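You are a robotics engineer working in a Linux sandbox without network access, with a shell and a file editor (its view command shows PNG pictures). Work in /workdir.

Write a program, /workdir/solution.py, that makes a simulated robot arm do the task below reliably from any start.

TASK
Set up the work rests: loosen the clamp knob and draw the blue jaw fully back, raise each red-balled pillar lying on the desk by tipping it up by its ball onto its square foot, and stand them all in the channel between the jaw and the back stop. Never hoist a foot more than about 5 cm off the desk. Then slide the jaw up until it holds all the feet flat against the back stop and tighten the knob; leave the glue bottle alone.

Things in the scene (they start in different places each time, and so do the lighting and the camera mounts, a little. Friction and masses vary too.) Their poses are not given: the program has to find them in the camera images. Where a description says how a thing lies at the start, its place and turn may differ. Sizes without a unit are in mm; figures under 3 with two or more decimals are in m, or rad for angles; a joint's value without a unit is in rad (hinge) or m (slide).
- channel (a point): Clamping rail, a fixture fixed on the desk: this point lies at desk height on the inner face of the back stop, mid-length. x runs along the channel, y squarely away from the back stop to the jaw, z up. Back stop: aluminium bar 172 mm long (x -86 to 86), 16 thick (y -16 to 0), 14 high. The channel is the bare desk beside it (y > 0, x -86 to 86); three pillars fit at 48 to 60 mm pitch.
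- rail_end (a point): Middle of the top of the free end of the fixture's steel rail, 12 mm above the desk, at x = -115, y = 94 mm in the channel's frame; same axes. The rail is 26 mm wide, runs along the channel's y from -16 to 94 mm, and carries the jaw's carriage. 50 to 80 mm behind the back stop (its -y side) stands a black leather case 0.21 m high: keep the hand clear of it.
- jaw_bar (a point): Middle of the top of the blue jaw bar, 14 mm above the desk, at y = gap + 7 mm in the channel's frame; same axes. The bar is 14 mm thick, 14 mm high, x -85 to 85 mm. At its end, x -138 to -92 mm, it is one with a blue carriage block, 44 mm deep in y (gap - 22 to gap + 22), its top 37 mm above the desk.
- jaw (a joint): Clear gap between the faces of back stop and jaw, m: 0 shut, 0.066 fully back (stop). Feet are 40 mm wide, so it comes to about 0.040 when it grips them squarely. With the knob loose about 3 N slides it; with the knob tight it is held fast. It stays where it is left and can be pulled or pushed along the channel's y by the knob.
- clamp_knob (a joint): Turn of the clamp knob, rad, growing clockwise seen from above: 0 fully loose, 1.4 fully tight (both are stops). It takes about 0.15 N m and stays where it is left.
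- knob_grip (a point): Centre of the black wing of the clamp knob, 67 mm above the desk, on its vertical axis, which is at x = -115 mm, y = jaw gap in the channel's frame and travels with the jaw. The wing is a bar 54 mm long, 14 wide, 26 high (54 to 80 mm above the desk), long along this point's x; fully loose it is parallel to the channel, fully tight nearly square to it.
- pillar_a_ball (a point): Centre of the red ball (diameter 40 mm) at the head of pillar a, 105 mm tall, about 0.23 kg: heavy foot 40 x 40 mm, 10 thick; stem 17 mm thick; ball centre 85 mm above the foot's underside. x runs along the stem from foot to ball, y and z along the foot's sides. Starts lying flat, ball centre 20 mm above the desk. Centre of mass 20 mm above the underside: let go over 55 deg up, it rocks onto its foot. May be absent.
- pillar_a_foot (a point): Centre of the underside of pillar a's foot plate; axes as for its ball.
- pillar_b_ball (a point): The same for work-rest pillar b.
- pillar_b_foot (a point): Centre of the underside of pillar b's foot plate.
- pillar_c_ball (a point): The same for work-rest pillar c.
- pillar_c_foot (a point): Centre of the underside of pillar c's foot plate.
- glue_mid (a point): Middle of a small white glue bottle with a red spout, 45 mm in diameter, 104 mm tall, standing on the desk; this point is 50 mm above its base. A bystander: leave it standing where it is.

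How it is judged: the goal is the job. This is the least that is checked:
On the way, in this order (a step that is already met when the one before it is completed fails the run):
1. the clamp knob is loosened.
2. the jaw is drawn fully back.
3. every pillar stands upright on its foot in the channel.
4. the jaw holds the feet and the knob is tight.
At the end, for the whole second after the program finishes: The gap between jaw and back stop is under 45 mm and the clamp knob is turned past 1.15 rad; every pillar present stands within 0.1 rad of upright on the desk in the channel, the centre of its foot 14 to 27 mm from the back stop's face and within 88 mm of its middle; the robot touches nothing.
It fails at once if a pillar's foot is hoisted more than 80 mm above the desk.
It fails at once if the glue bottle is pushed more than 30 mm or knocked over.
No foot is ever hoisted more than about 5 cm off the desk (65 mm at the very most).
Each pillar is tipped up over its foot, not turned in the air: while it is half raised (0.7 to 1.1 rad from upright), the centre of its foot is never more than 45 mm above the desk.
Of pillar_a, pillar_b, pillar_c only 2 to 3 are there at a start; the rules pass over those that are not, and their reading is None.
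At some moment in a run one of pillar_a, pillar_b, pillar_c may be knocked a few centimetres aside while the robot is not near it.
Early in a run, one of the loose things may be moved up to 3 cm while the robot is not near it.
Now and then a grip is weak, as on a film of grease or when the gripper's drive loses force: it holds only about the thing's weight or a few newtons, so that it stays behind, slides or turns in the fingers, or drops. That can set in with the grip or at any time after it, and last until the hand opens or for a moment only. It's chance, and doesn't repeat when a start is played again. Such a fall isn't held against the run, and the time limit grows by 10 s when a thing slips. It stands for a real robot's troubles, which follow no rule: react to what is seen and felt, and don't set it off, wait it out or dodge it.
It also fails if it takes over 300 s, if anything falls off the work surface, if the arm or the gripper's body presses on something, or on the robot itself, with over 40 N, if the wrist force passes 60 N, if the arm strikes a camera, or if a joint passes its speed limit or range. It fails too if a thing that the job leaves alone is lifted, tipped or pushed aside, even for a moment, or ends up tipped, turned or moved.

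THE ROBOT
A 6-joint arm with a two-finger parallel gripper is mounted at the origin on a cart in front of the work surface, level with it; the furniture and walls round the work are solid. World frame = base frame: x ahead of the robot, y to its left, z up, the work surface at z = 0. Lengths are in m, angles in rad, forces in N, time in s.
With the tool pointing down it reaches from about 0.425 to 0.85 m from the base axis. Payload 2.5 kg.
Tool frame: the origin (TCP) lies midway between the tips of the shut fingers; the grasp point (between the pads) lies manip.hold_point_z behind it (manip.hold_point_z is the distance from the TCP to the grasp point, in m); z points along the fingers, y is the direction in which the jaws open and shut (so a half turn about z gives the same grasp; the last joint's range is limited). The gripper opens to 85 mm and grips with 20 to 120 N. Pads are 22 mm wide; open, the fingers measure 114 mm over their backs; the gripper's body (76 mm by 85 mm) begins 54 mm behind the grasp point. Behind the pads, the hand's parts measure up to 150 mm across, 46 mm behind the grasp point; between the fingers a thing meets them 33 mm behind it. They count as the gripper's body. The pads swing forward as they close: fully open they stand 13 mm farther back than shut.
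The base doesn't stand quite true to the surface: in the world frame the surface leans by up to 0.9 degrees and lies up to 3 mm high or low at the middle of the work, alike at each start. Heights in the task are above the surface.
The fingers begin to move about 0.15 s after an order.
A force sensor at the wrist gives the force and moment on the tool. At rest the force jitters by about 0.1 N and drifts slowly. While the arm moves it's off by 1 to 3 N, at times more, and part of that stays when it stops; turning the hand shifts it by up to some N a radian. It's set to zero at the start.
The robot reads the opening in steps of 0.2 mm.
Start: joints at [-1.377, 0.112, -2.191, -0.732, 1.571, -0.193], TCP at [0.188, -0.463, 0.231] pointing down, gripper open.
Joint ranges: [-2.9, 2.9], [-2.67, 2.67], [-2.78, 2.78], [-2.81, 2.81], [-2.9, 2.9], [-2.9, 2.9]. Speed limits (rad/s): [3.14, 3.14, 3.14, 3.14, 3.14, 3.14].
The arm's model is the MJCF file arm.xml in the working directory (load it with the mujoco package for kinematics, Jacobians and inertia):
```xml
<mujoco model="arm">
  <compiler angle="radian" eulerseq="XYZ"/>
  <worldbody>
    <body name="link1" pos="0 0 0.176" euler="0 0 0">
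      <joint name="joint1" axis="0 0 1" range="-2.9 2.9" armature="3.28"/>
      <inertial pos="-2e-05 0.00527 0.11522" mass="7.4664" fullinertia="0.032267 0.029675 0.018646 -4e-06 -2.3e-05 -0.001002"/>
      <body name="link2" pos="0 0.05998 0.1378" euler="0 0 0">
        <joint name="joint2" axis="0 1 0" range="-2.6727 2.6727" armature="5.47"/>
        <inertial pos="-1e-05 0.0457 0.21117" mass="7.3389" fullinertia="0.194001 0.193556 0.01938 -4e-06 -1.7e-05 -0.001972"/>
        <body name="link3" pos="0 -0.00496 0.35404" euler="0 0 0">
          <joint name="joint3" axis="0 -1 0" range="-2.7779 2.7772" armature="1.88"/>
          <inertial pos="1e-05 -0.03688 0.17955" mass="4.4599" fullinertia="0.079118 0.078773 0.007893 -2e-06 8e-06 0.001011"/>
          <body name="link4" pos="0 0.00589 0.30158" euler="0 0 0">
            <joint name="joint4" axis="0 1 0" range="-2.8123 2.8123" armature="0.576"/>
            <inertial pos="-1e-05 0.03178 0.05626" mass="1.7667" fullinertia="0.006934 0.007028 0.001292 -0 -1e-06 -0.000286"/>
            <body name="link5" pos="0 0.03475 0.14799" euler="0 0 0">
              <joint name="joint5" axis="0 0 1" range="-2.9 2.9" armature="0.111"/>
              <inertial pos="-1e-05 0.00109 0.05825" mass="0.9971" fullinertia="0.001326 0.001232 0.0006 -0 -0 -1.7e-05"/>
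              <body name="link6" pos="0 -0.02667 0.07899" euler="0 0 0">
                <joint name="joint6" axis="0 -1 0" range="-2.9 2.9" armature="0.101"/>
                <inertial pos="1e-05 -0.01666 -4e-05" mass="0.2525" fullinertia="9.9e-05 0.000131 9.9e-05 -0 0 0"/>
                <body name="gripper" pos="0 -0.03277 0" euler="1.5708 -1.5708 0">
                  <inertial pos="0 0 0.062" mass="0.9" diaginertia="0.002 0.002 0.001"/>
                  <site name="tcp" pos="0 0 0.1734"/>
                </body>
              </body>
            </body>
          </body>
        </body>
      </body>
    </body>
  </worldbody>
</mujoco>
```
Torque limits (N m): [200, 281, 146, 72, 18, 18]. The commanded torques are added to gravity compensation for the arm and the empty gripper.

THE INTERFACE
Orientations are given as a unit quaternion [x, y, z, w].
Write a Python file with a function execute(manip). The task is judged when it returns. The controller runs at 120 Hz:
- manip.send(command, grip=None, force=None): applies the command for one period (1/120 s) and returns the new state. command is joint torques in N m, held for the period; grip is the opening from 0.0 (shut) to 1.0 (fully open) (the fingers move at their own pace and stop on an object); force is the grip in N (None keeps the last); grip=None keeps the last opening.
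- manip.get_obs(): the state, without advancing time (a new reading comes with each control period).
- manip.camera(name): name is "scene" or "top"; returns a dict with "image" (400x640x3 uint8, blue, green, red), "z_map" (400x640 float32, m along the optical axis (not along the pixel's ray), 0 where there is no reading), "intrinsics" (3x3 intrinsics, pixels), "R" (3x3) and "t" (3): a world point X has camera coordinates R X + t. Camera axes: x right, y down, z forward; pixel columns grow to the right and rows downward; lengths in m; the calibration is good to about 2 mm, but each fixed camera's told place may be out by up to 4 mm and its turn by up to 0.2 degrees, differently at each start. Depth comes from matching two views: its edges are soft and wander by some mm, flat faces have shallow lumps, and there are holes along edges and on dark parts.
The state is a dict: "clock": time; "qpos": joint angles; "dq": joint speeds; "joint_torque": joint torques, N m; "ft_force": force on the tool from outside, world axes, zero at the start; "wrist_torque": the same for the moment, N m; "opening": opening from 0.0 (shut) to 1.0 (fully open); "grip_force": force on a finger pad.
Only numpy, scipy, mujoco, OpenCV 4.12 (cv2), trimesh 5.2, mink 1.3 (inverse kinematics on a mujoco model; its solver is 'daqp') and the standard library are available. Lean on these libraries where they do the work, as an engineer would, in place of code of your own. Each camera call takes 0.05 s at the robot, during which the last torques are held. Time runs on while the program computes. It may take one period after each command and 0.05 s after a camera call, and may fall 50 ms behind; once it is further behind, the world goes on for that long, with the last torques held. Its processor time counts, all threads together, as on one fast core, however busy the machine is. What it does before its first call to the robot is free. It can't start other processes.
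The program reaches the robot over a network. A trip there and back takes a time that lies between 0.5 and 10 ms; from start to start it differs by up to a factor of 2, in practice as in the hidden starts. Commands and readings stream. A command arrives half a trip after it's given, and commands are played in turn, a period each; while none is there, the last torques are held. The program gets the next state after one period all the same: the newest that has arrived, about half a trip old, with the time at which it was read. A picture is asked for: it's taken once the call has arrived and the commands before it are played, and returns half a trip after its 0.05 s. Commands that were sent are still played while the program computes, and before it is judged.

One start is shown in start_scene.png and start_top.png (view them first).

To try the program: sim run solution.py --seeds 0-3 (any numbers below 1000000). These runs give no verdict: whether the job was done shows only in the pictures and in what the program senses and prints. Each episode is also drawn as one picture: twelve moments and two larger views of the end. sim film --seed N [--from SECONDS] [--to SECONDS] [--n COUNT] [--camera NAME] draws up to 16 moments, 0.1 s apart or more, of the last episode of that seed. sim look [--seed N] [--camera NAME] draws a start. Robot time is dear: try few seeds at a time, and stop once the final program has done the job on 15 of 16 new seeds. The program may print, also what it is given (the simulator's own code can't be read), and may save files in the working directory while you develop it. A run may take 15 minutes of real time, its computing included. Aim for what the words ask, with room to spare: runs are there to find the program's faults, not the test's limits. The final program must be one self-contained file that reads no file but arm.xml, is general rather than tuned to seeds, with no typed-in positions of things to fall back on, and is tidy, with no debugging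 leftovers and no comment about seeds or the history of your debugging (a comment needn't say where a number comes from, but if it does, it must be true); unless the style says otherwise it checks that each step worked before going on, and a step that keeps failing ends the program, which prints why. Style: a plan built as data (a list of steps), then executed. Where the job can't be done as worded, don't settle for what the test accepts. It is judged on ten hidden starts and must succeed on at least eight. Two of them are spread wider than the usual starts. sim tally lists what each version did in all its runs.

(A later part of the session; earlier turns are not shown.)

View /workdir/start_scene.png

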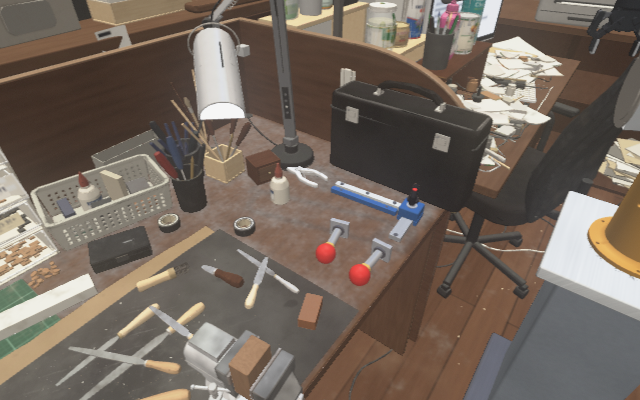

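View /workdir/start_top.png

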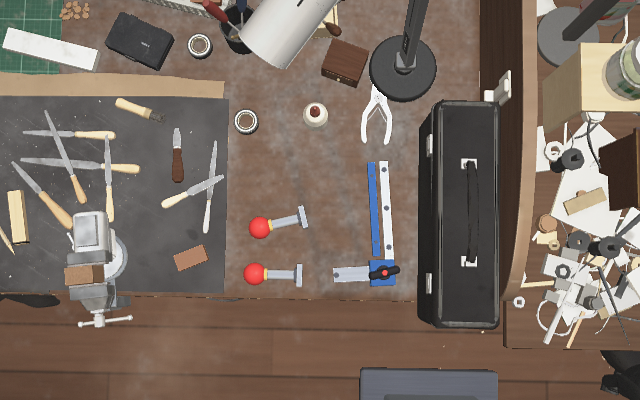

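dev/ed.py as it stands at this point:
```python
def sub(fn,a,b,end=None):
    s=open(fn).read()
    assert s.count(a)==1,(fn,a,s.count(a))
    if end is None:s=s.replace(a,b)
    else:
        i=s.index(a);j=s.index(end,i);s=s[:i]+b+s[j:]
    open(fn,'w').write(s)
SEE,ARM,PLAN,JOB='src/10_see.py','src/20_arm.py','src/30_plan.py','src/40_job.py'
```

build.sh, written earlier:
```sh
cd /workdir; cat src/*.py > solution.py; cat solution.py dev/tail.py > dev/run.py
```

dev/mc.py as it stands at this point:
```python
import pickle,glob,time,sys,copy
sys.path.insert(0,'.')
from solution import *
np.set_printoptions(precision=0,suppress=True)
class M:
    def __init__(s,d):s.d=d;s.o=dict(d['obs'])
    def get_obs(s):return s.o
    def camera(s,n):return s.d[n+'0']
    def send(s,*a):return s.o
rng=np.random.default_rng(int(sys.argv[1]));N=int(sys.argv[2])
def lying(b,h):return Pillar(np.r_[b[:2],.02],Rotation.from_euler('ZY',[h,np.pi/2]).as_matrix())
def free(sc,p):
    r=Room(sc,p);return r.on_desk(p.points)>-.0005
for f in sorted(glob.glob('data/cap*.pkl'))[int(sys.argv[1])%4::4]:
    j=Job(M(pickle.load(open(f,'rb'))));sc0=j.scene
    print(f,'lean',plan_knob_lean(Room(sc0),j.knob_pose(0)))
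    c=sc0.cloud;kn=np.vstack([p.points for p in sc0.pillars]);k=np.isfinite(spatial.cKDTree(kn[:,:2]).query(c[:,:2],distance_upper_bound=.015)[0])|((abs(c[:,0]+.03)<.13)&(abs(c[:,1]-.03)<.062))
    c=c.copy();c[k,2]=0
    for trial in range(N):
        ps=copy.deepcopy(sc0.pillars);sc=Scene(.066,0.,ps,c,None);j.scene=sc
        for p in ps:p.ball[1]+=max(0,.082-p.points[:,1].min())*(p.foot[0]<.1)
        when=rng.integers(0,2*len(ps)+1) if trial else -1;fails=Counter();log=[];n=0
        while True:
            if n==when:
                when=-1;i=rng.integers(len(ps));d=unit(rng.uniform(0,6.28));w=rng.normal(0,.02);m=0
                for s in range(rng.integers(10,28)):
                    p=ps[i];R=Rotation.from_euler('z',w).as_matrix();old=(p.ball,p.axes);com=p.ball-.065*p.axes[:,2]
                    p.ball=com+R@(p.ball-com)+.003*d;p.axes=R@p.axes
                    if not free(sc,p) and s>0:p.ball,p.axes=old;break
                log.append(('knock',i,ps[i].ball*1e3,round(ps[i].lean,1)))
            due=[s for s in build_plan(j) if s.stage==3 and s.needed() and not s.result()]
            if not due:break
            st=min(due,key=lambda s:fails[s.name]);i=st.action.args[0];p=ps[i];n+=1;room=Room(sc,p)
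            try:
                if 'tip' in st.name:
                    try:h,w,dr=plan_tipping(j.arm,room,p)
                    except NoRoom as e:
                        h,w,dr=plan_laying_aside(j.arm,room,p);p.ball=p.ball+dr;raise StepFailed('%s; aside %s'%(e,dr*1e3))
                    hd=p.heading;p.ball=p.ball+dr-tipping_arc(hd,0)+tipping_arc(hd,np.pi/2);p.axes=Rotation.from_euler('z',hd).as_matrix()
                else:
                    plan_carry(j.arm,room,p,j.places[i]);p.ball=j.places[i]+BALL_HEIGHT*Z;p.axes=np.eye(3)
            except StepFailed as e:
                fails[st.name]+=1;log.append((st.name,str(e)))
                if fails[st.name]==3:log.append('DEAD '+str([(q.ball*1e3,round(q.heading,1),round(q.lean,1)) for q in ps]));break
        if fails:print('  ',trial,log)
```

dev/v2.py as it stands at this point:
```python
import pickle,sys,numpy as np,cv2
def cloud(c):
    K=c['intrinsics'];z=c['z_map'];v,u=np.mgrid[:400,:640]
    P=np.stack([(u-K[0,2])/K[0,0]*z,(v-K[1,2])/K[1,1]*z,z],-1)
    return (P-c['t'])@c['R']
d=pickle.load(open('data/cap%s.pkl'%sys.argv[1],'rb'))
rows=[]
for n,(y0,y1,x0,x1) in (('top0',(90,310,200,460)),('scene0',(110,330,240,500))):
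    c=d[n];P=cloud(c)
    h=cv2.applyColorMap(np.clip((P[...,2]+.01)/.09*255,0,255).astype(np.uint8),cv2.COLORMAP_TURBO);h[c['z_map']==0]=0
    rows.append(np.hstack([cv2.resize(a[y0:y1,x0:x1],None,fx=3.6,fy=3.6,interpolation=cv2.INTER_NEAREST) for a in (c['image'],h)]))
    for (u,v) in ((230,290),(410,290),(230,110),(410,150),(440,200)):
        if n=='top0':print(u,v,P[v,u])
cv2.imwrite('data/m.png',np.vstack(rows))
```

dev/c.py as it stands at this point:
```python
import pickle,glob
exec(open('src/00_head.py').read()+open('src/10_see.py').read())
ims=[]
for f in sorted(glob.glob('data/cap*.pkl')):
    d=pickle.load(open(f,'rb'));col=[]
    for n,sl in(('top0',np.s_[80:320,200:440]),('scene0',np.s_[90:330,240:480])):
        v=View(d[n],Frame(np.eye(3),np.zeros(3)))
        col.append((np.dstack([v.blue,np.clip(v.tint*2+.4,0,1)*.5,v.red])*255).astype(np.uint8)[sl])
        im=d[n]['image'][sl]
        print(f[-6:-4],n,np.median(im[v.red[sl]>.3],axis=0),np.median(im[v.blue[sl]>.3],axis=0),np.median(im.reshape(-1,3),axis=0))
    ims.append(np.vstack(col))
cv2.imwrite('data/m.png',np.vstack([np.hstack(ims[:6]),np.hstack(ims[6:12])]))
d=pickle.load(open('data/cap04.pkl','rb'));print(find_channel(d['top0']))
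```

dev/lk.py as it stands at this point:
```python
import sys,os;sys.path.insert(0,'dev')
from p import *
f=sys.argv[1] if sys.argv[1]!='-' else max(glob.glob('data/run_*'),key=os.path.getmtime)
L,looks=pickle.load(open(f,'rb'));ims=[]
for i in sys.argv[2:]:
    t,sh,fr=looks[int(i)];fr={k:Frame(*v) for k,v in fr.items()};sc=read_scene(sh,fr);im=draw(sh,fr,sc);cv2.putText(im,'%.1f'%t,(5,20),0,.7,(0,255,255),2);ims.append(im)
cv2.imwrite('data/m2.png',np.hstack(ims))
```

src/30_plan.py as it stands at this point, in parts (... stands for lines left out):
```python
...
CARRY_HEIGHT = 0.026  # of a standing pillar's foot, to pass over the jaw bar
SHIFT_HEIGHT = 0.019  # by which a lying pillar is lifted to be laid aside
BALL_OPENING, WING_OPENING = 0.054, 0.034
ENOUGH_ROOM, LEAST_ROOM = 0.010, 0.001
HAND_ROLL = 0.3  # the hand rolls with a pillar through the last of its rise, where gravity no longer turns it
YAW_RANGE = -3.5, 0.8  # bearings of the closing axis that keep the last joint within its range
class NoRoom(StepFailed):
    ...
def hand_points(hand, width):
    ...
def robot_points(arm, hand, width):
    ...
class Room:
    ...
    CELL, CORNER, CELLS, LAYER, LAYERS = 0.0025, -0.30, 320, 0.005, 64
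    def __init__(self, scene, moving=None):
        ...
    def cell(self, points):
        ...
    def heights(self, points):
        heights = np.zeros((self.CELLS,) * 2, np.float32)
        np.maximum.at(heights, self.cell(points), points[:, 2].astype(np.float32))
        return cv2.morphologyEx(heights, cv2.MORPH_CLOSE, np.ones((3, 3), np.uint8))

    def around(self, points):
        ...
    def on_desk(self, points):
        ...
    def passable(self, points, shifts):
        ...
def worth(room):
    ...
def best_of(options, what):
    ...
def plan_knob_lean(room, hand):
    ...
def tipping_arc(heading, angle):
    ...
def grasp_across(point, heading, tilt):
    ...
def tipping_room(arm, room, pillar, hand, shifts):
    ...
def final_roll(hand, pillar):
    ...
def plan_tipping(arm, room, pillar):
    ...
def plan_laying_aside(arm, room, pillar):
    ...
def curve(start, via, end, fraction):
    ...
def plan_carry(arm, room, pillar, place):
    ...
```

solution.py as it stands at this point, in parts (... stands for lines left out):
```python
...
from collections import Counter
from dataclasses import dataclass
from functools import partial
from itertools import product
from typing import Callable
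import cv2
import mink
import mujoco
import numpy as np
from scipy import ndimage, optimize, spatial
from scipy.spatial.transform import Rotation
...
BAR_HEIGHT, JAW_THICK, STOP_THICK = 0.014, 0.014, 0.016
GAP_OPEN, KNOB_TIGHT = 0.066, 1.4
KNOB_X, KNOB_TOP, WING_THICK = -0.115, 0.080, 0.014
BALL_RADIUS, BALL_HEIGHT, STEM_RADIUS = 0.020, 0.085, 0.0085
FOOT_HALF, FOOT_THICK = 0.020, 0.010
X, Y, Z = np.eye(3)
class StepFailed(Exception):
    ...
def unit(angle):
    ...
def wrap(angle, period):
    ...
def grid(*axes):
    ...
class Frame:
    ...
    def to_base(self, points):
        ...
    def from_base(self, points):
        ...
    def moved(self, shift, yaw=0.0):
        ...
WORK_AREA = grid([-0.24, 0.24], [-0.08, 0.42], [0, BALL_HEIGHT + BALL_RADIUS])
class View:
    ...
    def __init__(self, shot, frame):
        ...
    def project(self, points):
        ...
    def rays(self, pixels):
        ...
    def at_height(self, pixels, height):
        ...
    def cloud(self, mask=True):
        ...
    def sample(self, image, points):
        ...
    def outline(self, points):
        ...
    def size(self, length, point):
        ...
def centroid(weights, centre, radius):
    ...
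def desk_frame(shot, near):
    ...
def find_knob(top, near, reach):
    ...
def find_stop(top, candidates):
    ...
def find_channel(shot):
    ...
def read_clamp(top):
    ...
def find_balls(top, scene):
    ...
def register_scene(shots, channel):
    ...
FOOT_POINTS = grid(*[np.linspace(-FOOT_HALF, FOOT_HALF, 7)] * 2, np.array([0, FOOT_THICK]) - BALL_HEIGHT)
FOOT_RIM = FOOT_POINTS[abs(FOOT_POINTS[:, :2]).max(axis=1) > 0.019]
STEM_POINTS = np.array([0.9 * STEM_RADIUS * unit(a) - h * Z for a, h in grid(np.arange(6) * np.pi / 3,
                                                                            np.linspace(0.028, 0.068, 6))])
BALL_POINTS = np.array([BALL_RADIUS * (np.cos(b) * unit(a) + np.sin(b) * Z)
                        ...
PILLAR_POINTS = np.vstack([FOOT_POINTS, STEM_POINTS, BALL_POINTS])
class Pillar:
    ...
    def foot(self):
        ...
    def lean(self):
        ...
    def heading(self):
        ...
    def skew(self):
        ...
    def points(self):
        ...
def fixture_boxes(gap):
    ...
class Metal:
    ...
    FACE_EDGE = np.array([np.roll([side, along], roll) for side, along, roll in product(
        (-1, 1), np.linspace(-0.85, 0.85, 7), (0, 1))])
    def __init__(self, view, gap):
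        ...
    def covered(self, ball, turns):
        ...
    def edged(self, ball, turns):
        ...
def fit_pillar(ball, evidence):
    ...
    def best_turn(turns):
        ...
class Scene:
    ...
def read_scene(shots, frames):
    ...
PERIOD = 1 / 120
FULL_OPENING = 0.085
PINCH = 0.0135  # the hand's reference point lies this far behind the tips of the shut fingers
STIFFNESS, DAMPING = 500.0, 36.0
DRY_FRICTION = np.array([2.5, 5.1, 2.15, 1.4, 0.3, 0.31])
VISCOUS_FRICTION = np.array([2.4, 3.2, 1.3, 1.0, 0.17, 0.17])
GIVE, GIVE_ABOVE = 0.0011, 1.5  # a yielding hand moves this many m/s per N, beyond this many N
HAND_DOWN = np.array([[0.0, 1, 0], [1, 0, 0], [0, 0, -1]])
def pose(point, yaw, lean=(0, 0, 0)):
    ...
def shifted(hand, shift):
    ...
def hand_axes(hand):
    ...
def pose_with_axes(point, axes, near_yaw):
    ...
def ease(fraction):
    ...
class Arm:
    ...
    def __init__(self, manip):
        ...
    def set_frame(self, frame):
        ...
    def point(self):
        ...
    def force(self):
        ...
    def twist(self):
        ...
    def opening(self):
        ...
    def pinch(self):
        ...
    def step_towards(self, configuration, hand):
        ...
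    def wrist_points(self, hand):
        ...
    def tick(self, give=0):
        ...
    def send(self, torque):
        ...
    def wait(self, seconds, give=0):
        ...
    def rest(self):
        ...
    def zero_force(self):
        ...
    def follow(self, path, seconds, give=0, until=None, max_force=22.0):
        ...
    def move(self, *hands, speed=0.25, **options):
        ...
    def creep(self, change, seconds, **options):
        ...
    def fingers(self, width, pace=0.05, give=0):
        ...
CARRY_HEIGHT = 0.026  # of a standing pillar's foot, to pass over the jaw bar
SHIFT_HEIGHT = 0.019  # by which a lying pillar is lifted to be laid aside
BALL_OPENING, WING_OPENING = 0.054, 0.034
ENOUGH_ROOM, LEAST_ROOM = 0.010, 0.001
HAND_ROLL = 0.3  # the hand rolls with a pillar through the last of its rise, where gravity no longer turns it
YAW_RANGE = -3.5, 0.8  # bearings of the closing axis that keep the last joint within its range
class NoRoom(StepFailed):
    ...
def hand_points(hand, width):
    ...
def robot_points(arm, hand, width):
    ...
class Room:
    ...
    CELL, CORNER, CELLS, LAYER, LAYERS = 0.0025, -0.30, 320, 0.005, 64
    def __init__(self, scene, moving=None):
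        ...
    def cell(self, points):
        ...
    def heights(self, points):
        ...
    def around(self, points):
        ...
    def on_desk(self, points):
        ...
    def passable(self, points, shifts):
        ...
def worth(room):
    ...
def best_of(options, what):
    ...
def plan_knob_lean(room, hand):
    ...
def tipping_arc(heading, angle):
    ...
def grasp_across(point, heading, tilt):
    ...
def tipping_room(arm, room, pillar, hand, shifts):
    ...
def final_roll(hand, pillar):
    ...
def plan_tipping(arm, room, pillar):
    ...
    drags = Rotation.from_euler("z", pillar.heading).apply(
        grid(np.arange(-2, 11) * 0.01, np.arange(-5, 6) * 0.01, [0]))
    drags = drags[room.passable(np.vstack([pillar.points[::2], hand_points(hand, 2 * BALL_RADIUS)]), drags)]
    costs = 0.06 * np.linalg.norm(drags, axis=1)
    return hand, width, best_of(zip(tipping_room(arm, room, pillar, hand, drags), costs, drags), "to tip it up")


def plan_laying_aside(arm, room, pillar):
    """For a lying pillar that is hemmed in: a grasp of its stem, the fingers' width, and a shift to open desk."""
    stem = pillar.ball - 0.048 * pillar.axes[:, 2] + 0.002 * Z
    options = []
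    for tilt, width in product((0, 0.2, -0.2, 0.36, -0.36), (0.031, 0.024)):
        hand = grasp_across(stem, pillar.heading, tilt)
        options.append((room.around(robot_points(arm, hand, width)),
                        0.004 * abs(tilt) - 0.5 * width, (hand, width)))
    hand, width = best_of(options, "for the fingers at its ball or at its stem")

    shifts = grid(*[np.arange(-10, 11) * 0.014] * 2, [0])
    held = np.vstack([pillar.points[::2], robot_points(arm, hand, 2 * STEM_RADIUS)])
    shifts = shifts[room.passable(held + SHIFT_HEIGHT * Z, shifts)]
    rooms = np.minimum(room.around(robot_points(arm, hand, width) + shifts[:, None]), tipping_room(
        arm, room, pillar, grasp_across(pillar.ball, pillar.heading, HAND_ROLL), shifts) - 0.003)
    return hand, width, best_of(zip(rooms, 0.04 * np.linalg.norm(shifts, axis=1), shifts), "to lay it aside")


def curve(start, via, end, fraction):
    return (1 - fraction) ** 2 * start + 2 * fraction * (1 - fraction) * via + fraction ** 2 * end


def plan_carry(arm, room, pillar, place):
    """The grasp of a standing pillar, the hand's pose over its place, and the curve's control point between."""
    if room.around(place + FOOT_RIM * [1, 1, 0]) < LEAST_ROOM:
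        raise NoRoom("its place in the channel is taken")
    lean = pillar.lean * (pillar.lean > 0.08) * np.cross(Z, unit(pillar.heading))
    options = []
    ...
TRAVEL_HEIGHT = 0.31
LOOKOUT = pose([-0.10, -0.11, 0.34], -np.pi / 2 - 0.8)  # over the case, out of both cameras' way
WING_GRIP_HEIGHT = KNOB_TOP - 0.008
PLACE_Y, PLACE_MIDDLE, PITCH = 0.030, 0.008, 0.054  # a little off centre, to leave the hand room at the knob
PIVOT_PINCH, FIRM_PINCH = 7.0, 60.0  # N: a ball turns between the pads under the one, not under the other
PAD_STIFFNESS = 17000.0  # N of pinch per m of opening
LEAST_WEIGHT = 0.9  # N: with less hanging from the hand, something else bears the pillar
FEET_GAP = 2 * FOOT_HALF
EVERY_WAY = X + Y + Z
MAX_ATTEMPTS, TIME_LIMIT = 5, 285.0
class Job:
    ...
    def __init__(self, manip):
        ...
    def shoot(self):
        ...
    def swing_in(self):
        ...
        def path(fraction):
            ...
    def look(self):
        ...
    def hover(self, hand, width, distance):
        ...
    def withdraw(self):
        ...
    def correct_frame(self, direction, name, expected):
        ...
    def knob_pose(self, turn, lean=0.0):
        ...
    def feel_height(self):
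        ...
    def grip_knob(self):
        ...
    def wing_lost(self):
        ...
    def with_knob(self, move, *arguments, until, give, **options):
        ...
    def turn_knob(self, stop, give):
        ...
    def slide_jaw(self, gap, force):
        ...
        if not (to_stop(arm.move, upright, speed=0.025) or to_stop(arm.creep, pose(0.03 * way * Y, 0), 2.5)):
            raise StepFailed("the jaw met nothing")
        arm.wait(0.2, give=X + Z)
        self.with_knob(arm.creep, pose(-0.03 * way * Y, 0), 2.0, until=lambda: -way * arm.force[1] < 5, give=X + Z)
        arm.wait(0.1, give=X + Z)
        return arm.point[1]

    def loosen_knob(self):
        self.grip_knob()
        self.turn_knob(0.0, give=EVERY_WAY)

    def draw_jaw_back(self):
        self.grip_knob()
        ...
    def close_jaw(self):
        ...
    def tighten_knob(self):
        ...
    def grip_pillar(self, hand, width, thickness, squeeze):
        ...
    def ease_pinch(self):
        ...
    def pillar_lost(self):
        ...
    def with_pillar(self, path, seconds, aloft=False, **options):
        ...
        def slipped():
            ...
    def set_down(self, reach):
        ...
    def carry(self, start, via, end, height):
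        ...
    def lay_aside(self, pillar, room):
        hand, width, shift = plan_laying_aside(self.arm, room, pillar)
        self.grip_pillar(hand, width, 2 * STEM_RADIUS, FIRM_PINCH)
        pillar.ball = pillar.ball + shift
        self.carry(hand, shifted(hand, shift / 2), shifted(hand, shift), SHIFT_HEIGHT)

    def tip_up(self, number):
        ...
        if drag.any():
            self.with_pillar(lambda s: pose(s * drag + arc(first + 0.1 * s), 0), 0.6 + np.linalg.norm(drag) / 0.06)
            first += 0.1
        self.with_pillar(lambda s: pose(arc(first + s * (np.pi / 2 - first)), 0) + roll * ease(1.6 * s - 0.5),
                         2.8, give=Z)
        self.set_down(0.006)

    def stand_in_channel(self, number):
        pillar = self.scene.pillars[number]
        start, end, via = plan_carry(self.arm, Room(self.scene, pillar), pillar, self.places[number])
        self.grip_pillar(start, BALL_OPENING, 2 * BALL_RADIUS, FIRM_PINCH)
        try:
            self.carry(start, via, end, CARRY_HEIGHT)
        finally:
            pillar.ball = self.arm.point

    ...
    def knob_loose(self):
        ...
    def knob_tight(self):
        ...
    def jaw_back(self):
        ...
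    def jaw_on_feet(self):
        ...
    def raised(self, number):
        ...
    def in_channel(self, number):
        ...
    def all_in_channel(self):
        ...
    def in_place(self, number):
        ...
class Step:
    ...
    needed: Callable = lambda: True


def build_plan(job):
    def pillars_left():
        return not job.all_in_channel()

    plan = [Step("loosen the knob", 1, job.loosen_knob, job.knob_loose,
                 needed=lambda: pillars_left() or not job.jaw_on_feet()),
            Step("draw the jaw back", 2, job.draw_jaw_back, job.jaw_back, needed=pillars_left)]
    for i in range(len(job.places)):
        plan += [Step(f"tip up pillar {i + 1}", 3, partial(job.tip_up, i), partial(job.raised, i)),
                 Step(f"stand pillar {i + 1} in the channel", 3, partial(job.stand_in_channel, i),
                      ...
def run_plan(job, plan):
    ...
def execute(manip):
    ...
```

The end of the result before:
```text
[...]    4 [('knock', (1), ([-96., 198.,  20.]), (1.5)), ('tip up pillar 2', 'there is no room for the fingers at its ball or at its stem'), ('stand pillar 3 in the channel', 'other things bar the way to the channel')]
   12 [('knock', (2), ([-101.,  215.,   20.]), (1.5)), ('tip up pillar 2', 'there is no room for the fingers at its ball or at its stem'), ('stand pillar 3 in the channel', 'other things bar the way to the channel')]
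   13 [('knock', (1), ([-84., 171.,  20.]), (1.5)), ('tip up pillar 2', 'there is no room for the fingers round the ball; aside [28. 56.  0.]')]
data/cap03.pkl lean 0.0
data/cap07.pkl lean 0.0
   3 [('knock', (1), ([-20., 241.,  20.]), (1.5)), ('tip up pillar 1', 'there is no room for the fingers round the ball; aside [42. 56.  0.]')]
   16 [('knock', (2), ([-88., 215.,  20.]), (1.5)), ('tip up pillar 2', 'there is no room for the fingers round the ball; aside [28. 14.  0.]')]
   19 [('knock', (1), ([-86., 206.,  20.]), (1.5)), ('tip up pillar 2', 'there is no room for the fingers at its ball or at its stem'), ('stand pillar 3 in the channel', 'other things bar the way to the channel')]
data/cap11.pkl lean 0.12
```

```bash
cd /workdir; cat > dev/e3.py <<'E'
from ed import *
sub(PLAN,"def plan_laying_aside",'''def plan_laying_aside(arm, room, pillar):
    """For a lying pillar that is hemmed in: a grasp, the fingers' width, the thickness held, and a shift to open desk."""
    holds = [(down, 0.002, 2 * STEM_RADIUS) for down in (0.048, 0.040, 0.056)]  # along the stem
    holds += [(BALL_HEIGHT - FOOT_THICK / 2, up, 2 * FOOT_HALF) for up in (0.014, 0.024)]  # on the foot's upper half
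    options = []
    for (down, up, thickness), tilt in product(holds, (0, 0.2, -0.2, 0.36, -0.36)):
        hand = grasp_across(pillar.ball - down * pillar.axes[:, 2] + up * Z, pillar.heading, tilt)
        wrist = arm.wrist_points(hand)
        for spare in (0.014, 0.007):
            options.append((room.around(np.vstack([hand_points(hand, thickness + spare), wrist])),
                            0.004 * abs(tilt) + 0.3 * up - 0.5 * spare, (hand, thickness + spare, thickness)))
    hand, width, thickness = best_of(options, "for the fingers at its ball, stem or foot")

    shifts = grid(*[np.arange(-10, 11) * 0.014] * 2, [0])
    held = np.vstack([pillar.points[::2], robot_points(arm, hand, thickness)])
    shifts = shifts[room.passable(held + SHIFT_HEIGHT * Z, shifts)]
    rooms = np.minimum(room.around(robot_points(arm, hand, width) + shifts[:, None]), tipping_room(
        arm, room, pillar, grasp_across(pillar.ball, pillar.heading, HAND_ROLL), shifts) - 0.003)
    shift = best_of(zip(rooms, 0.04 * np.linalg.norm(shifts, axis=1), shifts), "to lay it aside")
    return hand, width, thickness, shift


''',"def curve")
sub(JOB,"hand, width, shift = plan_laying","hand, width, thickness, shift = plan_laying")
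sub(JOB,"width, 2 * STEM_RADIUS, FIRM","width, thickness, FIRM")
sub('dev/mc.py',"h,w,dr=plan_laying_aside","h,w,_,dr=plan_laying_aside")
E
PYTHONPATH=dev python dev/e3.py; sh build.sh
for i in 0 1 2 3; do OMP_NUM_THREADS=1 python dev/mc.py $i 20 > data/mc$i.txt 2>&1 & done; wait; cat data/mc?.txt | grep -E "DEAD|Error"| sed 's/np.float64//g;s/np.int64//g;s/array//g' | cut -c1-900
for s in 2 3 4 6 7; do sim look --seed $s --camera top; done; ls pics
```

```text
   6 [('knock', (0), ([140., 174.,  20.]), (1.6)), ('tip up pillar 1', 'there is no room for the fingers at its ball, stem or foot'), ('tip up pillar 1', 'there is no room for the fingers at its ball, stem or foot'), ('tip up pillar 1', 'there is no room for the fingers at its ball, stem or foot'), 'DEAD [(([140., 174.,  20.]), (1.4), (1.6)), (([ 8., 30., 85.]), (0.0), (0.0)), (([-46.,  30.,  85.]), (0.0), (0.0))]']
   8 [('knock', (0), ([170., 145.,  85.]), (0.0)), ('stand pillar 1 in the channel', 'there is no room for the hand at the pillar or at its place'), ('stand pillar 1 in the channel', 'there is no room for the hand at the pillar or at its place'), ('stand pillar 1 in the channel', 'there is no room for the hand at the pillar or at its place'), 'DEAD [(([170., 145.,  85.]), (0.0), (0.0)), (([ 8., 30., 85.]), (0.0), (0.0)), (([-46.,  30.,  85.]), (0.0), (0.0))]']
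picture: /workdir/pics/look_1.png
picture: /workdir/pics/look_2.png
picture: /workdir/pics/look_3.png
picture: /workdir/pics/look_4.png
picture: /workdir/pics/look_5.png
film_13_0.png
film_14_0.png
film_15_0.png
film_18_0.png
film_18_4.png
film_18_9.png
film_21_0.png
film_21_5.png
film_21_8.png
look_1.png
look_2.png
look_3.png
look_4.png
look_5.png
part_0_0.png
part_1_5.png
```

```bash
cd /workdir; python - <<'E'
import cv2,numpy as np,pickle
ims=[cv2.resize(cv2.imread('pics/look_%d.png'%i),(640,400))[70:320,180:480] for i in range(1,6)]+[pickle.load(open('data/cap%s.pkl'%k,'rb'))['top0']['image'][70:320,180:480] for k in('05','06','11')]
cv2.imwrite('data/m.png',np.vstack([np.hstack(ims[:4]),np.hstack(ims[4:])]))
E
cat > dev/dbg.py <<'E'
exec(open('dev/mc.py').read().split("for f in sorted")[0])
j=Job(M(pickle.load(open('data/cap06.pkl','rb'))));sc=j.scene
p=lying(np.array([.14,.174]),1.4);r=Room(sc,sc.pillars[0])
H=(r.distances==0).sum(0)*.005;im=cv2.applyColorMap(np.uint8(H/.32*255),cv2.COLORMAP_TURBO)
im=cv2.resize(im,None,fx=3,fy=3,interpolation=0)
for q in robot_points(j.arm,grasp_across(p.ball,1.4,.36),.047):
    i,k=r.cell(q);cv2.circle(im,(int(k*3),int(i*3)),2,(255,255,255) if r.around(q[None])>.001 else (0,0,255),-1)
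cv2.imwrite('data/m2.png',im[::-1,::-1])
E
python dev/dbg.py 0 0
```

View /workdir/data/m.png

View /workdir/data/m2.png

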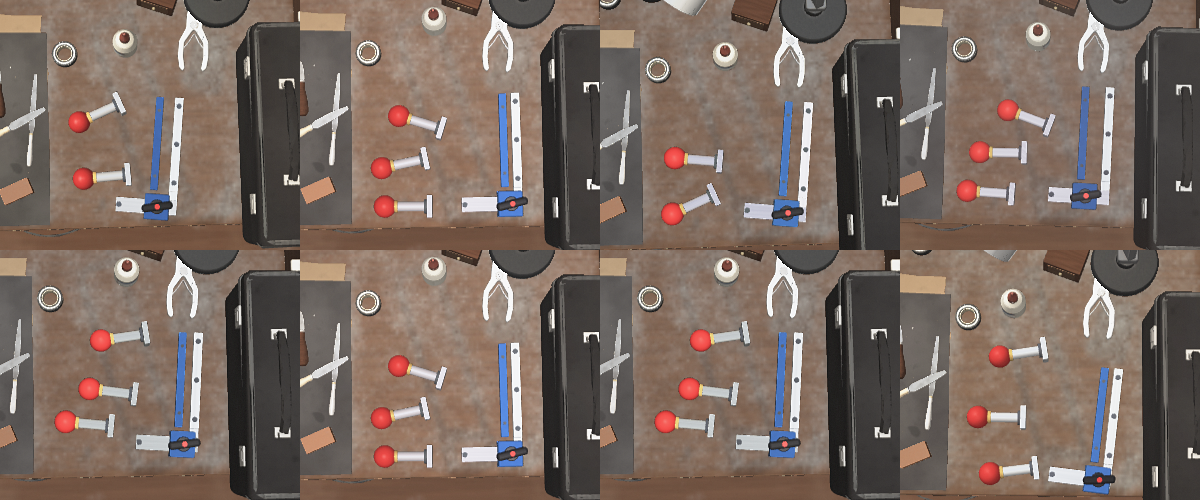

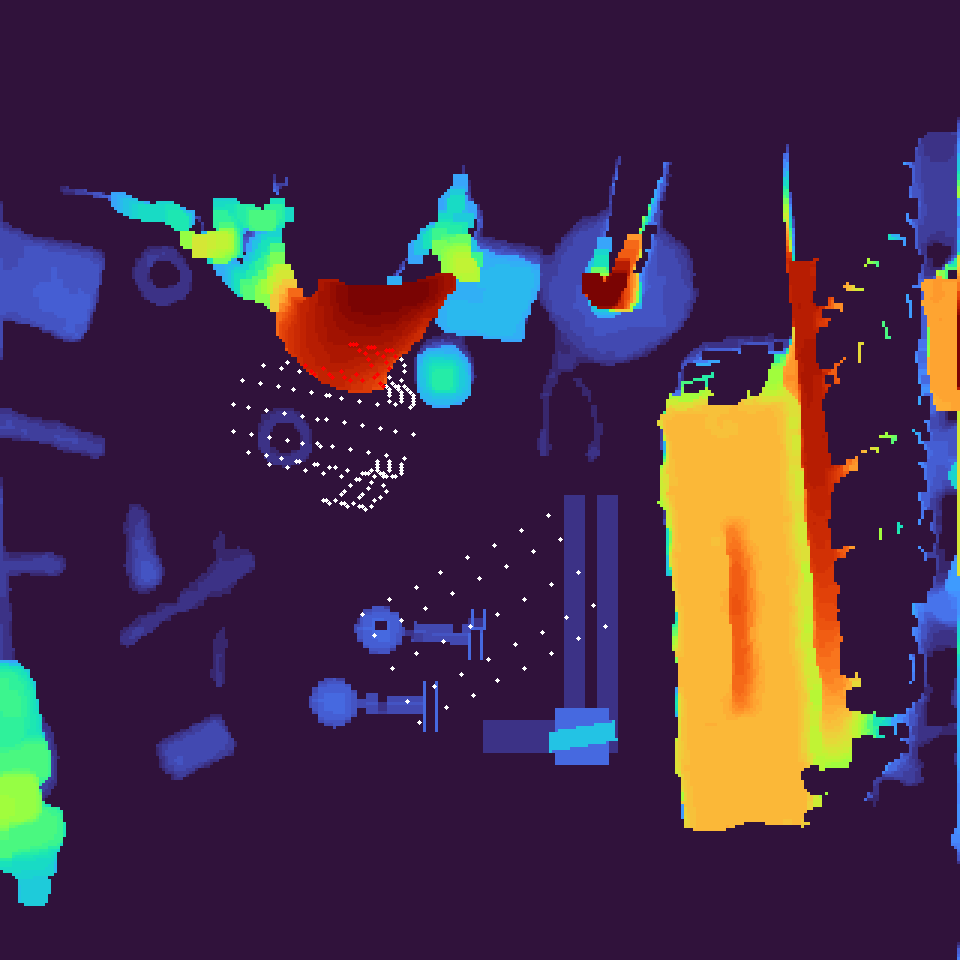

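```bash
cd /workdir; sed -i 's/cv2.MORPH_CLOSE, np.ones((3, 3)/cv2.MORPH_CLOSE, np.ones((5, 5)/' src/30_plan.py; sh build.sh; cat > dev/inj.py <<'E'
INJ=dict(until=0,carry=0,tip=0,knob=0,aside=0,mode='')
_s2=Arm.send
def send2(self,tau):
    t=self.state['clock'];w=self.width
    if self.frame is not None and self.pinch>3 and t>INJ['until']+1:
        p=self.point;m=INJ['mode']
        hit=None
        if m=='carry' and p[2]>.1 and INJ['carry']<3 and p[1]<(.082,.055,.068)[INJ['carry']] and p[1]>.04:hit='carry'
        if m=='tip' and INJ['tip']<2 and p[2]>(.06,.045)[INJ['tip']] and INJ['n']>1:hit='tip'
        if m=='knob' and INJ['knob']<1 and self.target[3]>-2.1:hit='knob'
        if hit:INJ[hit]+=1;INJ['until']=t+.6;INJ['w']=self.opening+(.014 if hit=='knob' else .004);print('   INJECT',hit,'%.1f'%t,p*1e3)
    if t<INJ['until']:self.width=max(w,INJ['w'])
    _s2(self,tau);self.width=w
Arm.send=send2
INJ['n']=0
def wrapm(name,mode):
    f=getattr(Job,name)
    def g(self,*a):
        INJ['mode']=mode;INJ['n']+=mode=='tip'
        try:return f(self,*a)
        finally:INJ['mode']=''
    setattr(Job,name,g)
wrapm('tip_up','tip');wrapm('stand_in_channel','carry');wrapm('loosen_knob','knob')
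_p3=plan_tipping
def plan_tipping(*a):
    if INJ['n']==1:raise NoRoom('injected')
    return _p3(*a)
E
cat dev/run.py dev/inj.py > dev/x.py; time sim run dev/x.py --seeds 1,3
```

```text
seed 1: ran (139.43 s, 2.98 s of it while the program computed)
  peaks (forces smoothed over 0.04 s; joint_speed as a share of its limit): {'wrist_N': 15.02, 'joint_speed': 0.61}
  printed:
       see gap 13.6 knob 1.36 [ 15.6 168.3  20. ] h94 l89 s4| [-53.1 161.1  20.2] h92 l89 s2|
       see gap 13.6 knob 1.36 [ 15.6 168.3  20. ] h94 l89 s4| [-53.1 161.1  20.2] h92 l89 s2|
      3.8 s  loosen the knob
       felt top of the knob 3.7
       felt side of the wing 0.3
       INJECT knob 12.0 [-116.1   13.2   72.1]
       see gap 14.4 knob 0.38 [ 15.6 168.3  20. ] h94 l89 s4| [-53.1 161.   20.2] h92 l89 s2|
             failed: the knob slipped in the fingers
     15.2 s  loosen the knob
     21.5 s  draw the jaw back
       slid to 64.9
       felt jaw fully back -1.1
       see gap 66.4 knob 0.00 [ 15.6 168.3  20. ] h94 l89 s4| [-51.4 165.6  20.2] h90 l88 s-0|
     28.3 s  tip up pillar 1
       see gap 66.4 knob 0.00 [ 16.3 223.3  20. ] h94 l89 s4| [-51.4 165.6  20.2] h90 l88 s-0|
             failed: injected, so it was laid aside first
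     40.6 s  tip up pillar 2
       tip lean [ -0.  -20.6   0. ] drag [ 0. 60.  0.]
       INJECT tip 49.1 [-51.5 202.7  60.4]
       see gap 66.4 knob 0.00 [-14.3 279.1  22.3] h-167 l87 s13| [-51.3 229.5  20. ] h91 l89 s1|
             failed: the pillar slipped in the fingers
     53.3 s  tip up pillar 1
       room -1.2 cost 0.2 for the fingers round the ball
       see gap 66.4 knob 0.00 [-14.3 279.1  22.3] h-165 l87 s15| [-51.3 229.5  20. ] h91 l89 s1|
             failed: the fingers have no proper hold
     62.8 s  tip up pillar 2
       room -1.2 cost 0.2 for the fingers round the ball
       INJECT tip 68.1 [-50.8 149.4  45.2]
       see gap 66.4 knob 0.00 [-14.3 279.   22.3] h-165 l87 s15| [-48.5 232.2  20. ] h90 l89 s-0|
             failed: the pillar slipped in the fingers
     72.0 s  tip up pillar 1
       room -1.2 cost 0.2 for the fingers round the ball
       room 7.5 cost 2.0 to lay it aside
       see gap 66.4 knob 0.00 [-14.3 279.   22.3] h-167 l87 s13| [-48.5 232.2  20. ] h90 l89 s-0|
             failed: the fingers have no proper hold
     81.6 s  tip up pillar 2
       room -1.2 cost 0.2 for the fingers round the ball
       see gap 66.4 knob 0.00 [-14.3 279.1  22.3] h-167 l87 s13| [-90.5 246.3  20. ] h90 l89 s-0|
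             failed: there is no room for the fingers round the ball, so it was laid aside first
     95.3 s  tip up pillar 1
       room -1.2 cost 0.2 for the fingers round the ball
       see gap 66.4 knob 0.00 [-14.3 279.1  22.3] h-167 l87 s13| [-90.5 246.3  20. ] h90 l89 s-0|
             failed: the fingers have no proper hold
    104.8 s  tip up pillar 2
       tip lean [ -0.  -20.6   0. ] drag [0. 0. 0.]
       see gap 66.4 knob 0.00 [-14.3 279.1  22.3] h-167 l87 s13| [-90.3 129.1  85.6] h-90 l0 s0|
    118.1 s  stand pillar 2 in the channel
       INJECT carry 124.5 [-40.4  81.8 105. ]
       see gap 66.4 knob 0.00 [-14.3 279.   22.3] h-165 l87 s15| [-34.5 -45.2  30.6] h68 l83 s-22|
             failed: the pillar slipped in the fingers
    127.9 s  tip up pillar 2
       room -7.5 cost 0.0 to tip it up
       room -1.2 cost -6.4 for the fingers at its ball, stem or foot
       see gap 66.4 knob 0.00 [-14.3 279.1  22.3] h-167 l87 s13| [-34.6 -45.1  31.6] h68 l82 s-22|
             failed: there is no room for the fingers at its ball, stem or foot
    128.4 s  tip up pillar 1
       room -1.2 cost 0.2 for the fingers round the ball
       see gap 66.4 knob 0.00 [-14.3 279.   22.3] h-167 l87 s13| [-34.5 -45.2  30.3] h70 l83 s-20|
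             failed: the fingers have no proper hold
    Stopped: 'tip up pillar 1' failed 5 times, at last because the fingers have no proper hold.
    log /workdir/data/run_2221389.pkl
seed 3: stopped at 153.27 s: the program stopped with an error, or used up its computing time (153.27 s, 4.17 s of it while the program computed)
  peaks (forces smoothed over 0.04 s; joint_speed as a share of its limit): {'wrist_N': 14.31, 'joint_speed': 0.61}
  printed:
    Traceback (most recent call last):
      File "/workdir/dev/x.py", line 1153, in execute
        pickle.dump((np.array(LOG,np.float32),LOOKS[:26]),open(fn,'wb'))
        ~~~~~~~~~~~^^^^^^^^^^^^^^^^^^^^^^^^^^^^^^^^^^^^^^^^^^^^^^^^^^^^^
    OSError: [Errno 27] File too large
       see gap 8.4 knob 1.35 [ 47.1 204.6  20. ] h73 l89 s-17| [-46.7 236.7  20. ] h102 l89 s12| [-115.2  232.1   20.3] h90 l88 s-0|
       see gap 8.4 knob 1.35 [ 47.1 204.6  20. ] h73 l89 s-17| [-46.7 236.7  20. ] h102 l89 s12| [-115.2  232.1   20.3] h90 l88 s-0|
      3.8 s  loosen the knob
       room 13.1 cost 2.8 between the knob and the case
       felt top of the knob -2.1
       felt side of the wing -0.4
       INJECT knob 12.8 [-113.3    9.5   73. ]
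       see gap 8.0 knob 0.40 [ 47.2 204.6  20. ] h73 l89 s-17| [-46.7 236.7  20. ] h102 l89 s12| [-115.2  232.1   20.4] h90 l88 s-0|
             failed: the knob slipped in the fingers
     16.0 s  loosen the knob
       room 10.7 cost 2.8 between the knob and the case
     22.4 s  draw the jaw back
       slid to 66.7
       felt jaw fully back 0.7
       see gap 66.0 knob 0.00 [ 47.1 204.6  20. ] h73 l89 s-17| [-46.7 236.7  20. ] h101 l89 s11| [-115.2  232.1   20.3] h90 l88 s-0|
     29.7 s  tip up pillar 1
       see gap 66.0 knob 0.00 [ 61.5 231.7  20. ] h73 l89 s-17| [-70.2 305.1  25.2] h-156 l85 s24| [-115.2  232.1   20.3] h90 l88 s-0|
             failed: injected, so it was laid aside first
     42.8 s  tip up pillar 2
       room -1.2 cost 0.2 for the fingers round the ball
       room 1.1 cost 1.3 to lay it aside
       see gap 66.0 knob 0.00 [ 61.5 231.7  20. ] h73 l89 s-17| [-70.2 305.1  25.2] h-156 l85 s24| [-115.2  232.1   20.3] h90 l88 s-0|
             failed: the pillar slipped in the fingers
     52.7 s  tip up pillar 3
       room 4.6 cost 3.9 for the fingers round the ball
       room 6.5 cost 1.2 to tip it up
       tip lean [ -0.4 -11.5   0.1] drag [ 0.1 20.   0. ]
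       INJECT tip 60.3 [-115.5  229.6   60.1]
       see gap 66.0 knob 0.00 [ 61.5 231.7  20. ] h73 l89 s-17| [-70.2 305.1  25.2] h-156 l85 s24| [-115.   256.6   20.5] h90 l88 s-0|
             failed: the pillar slipped in the fingers
     64.5 s  tip up pillar 1
       tip lean [-17.4 -19.7   6.2] drag [0. 0. 0.]
       INJECT tip 71.1 [ 58.1 221.6  45.2]
       see gap 66.0 knob 0.00 [ 62.3 234.4  20. ] h73 l89 s-17| [-70.2 305.1  25.2] h-156 l85 s24| [-115.   256.6   20.5] h90 l88 s-0|
             failed: the pillar slipped in the fingers
     75.0 s  tip up pillar 2
       room -1.2 cost 0.2 for the fingers round the ball
       room -1.2 cost 1.1 to lay it aside
       see gap 66.0 knob 0.00 [ 62.3 234.4  20. ] h73 l89 s-17| [-70.2 305.1  25.2] h-156 l85 s24| [-115.   256.6   20.5] h90 l88 s-0|
             failed: there is no room to lay it aside
     75.7 s  tip up pillar 3
       room 5.6 cost 0.2 for the fingers round the ball
       tip lean [ -0.4 -20.6   0.2] drag [0. 0. 0.]
       see gap 66.0 knob 0.00 [ 62.3 234.4  20. ] h73 l89 s-17| [-70.2 305.1  25.2] h-156 l85 s24| [-116.2  136.8   85.2] h-90 l0 s0|
     88.9 s  stand pillar 3 in the channel
       INJECT carry 95.7 [-48.9  81.5 104.3]
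       see gap 66.0 knob 0.00 [ 62.3 234.4  20. ] h73 l89 s-17| [-43.4 -33.3  25.9] h72 l85 s-18| [-70.1 305.1  25.2] h-156 l85 s24|
             failed: the pillar slipped in the fingers
     99.1 s  tip up pillar 3
       room 1.1 cost 6.2 for the fingers round the ball
       room -7.5 cost 0.0 to tip it up
       room -1.2 cost -6.4 for the fingers at its ball, stem or foot
       see gap 66.0 knob 0.00 [ 62.3 234.5  20. ] h73 l89 s-17| [-43.4 -33.3  25.9] h74 l85 s-16| [-70.1 305.1  25.2] h-156 l85 s24|
             failed: there is no room for the fingers at its ball, stem or foot
     99.7 s  tip up pillar 1
       tip lean [-16.9 -19.7   6. ] drag [0. 0. 0.]
       see gap 66.0 knob 0.00 [ 28.8 126.2  84.7] h-78 l1 s-19| [-43.3 -33.4  25.6] h70 l86 s-20| [-70.1 305.1  25.2] h-156 l85 s24|
    112.6 s  stand pillar 1 in the channel
       INJECT carry 119.0 [ 52.9  54.8 104.1]
       see gap 66.0 knob 0.00 [59.5 40.7 85.1] h-90 l0 s-1| [-43.5 -32.9  28.2] h72 l84 s-18| [-70.1 305.1  25.2] h-156 l85 s24|
             failed: the pillar slipped in the fingers
    122.5 s  tip up pillar 2
       room -1.2 cost 0.2 for the fingers round the ball
       room 1.1 cost 1.3 to lay it aside
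       see gap 66.0 knob 0.00 [59.5 40.7 85. ] h-90 l0 s-1| [-43.3 -33.3  24.8] h60 l86 s-30| [-70.1 305.1  25.2] h-156 l85 s24|
             failed: the pillar slipped in the fingers
    132.4 s  tip up pillar 3
       room -1.2 cost 0.2 for the fingers round the ball
       room -1.2 cost -6.4 for the fingers at its ball, stem or foot
       see gap 66.0 knob 0.00 [59.5 40.7 85. ] h-90 l0 s-0| [-43.5 -33.   28.2] h69 l84 s-21| [-70.1 305.1  25.2] h-156 l85 s24|
             failed: there is no room for the fingers at its ball, stem or foot
    133.0 s  tip up pillar 2
       room -1.2 cost 0.2 for the fingers round the ball
       room 7.1 cost 5.2 to lay it aside
       see gap 66.0 knob 0.00 [59.5 40.7 85.1] h-90 l0 s-1| [-43.4 -33.2  26.5] h72 l84 s-18| [-70.1 305.1  25.2] h-156 l85 s24|
             failed: the pillar slipped in the fingers
    142.8 s  tip up pillar 3
       room 1.1 cost 6.2 for the fingers round the ball
       room -7.5 cost 0.0 to tip it up
       room -1.2 cost -6.4 for the fingers at its ball, stem or foot
       see gap 66.0 knob 0.00 [59.5 40.7 85.1] h-90 l0 s-1| [-43.3 -33.4  24.5] h73 l86 s-17| [-70.1 305.1  25.2] h-156 l85 s24|
             failed: there is no room for the fingers at its ball, stem or foot
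    143.3 s  tip up pillar 2
       room -1.2 cost 0.2 for the fingers round the ball
       room 1.1 cost 1.3 to lay it aside
       see gap 66.0 knob 0.00 [59.5 40.7 85.1] h-90 l0 s-1| [-43.5 -33.   28.1] h62 l83 s-28| [-70.1 305.1  25.2] h-156 l85 s24|
             failed: the pillar slipped in the fingers
    Stopped: 'tip up pillar 2' failed 5 times, at last because the pillar slipped in the fingers.
    log /workdir/data/run_2221842.pkl
seed 1 drawn, picture: /workdir/pics/film_23_1.png
seed 3 drawn, picture: /workdir/pics/film_23_3.png
2 run

real	5m14.380s
user	0m0.041s
sys	0m0.017s
```

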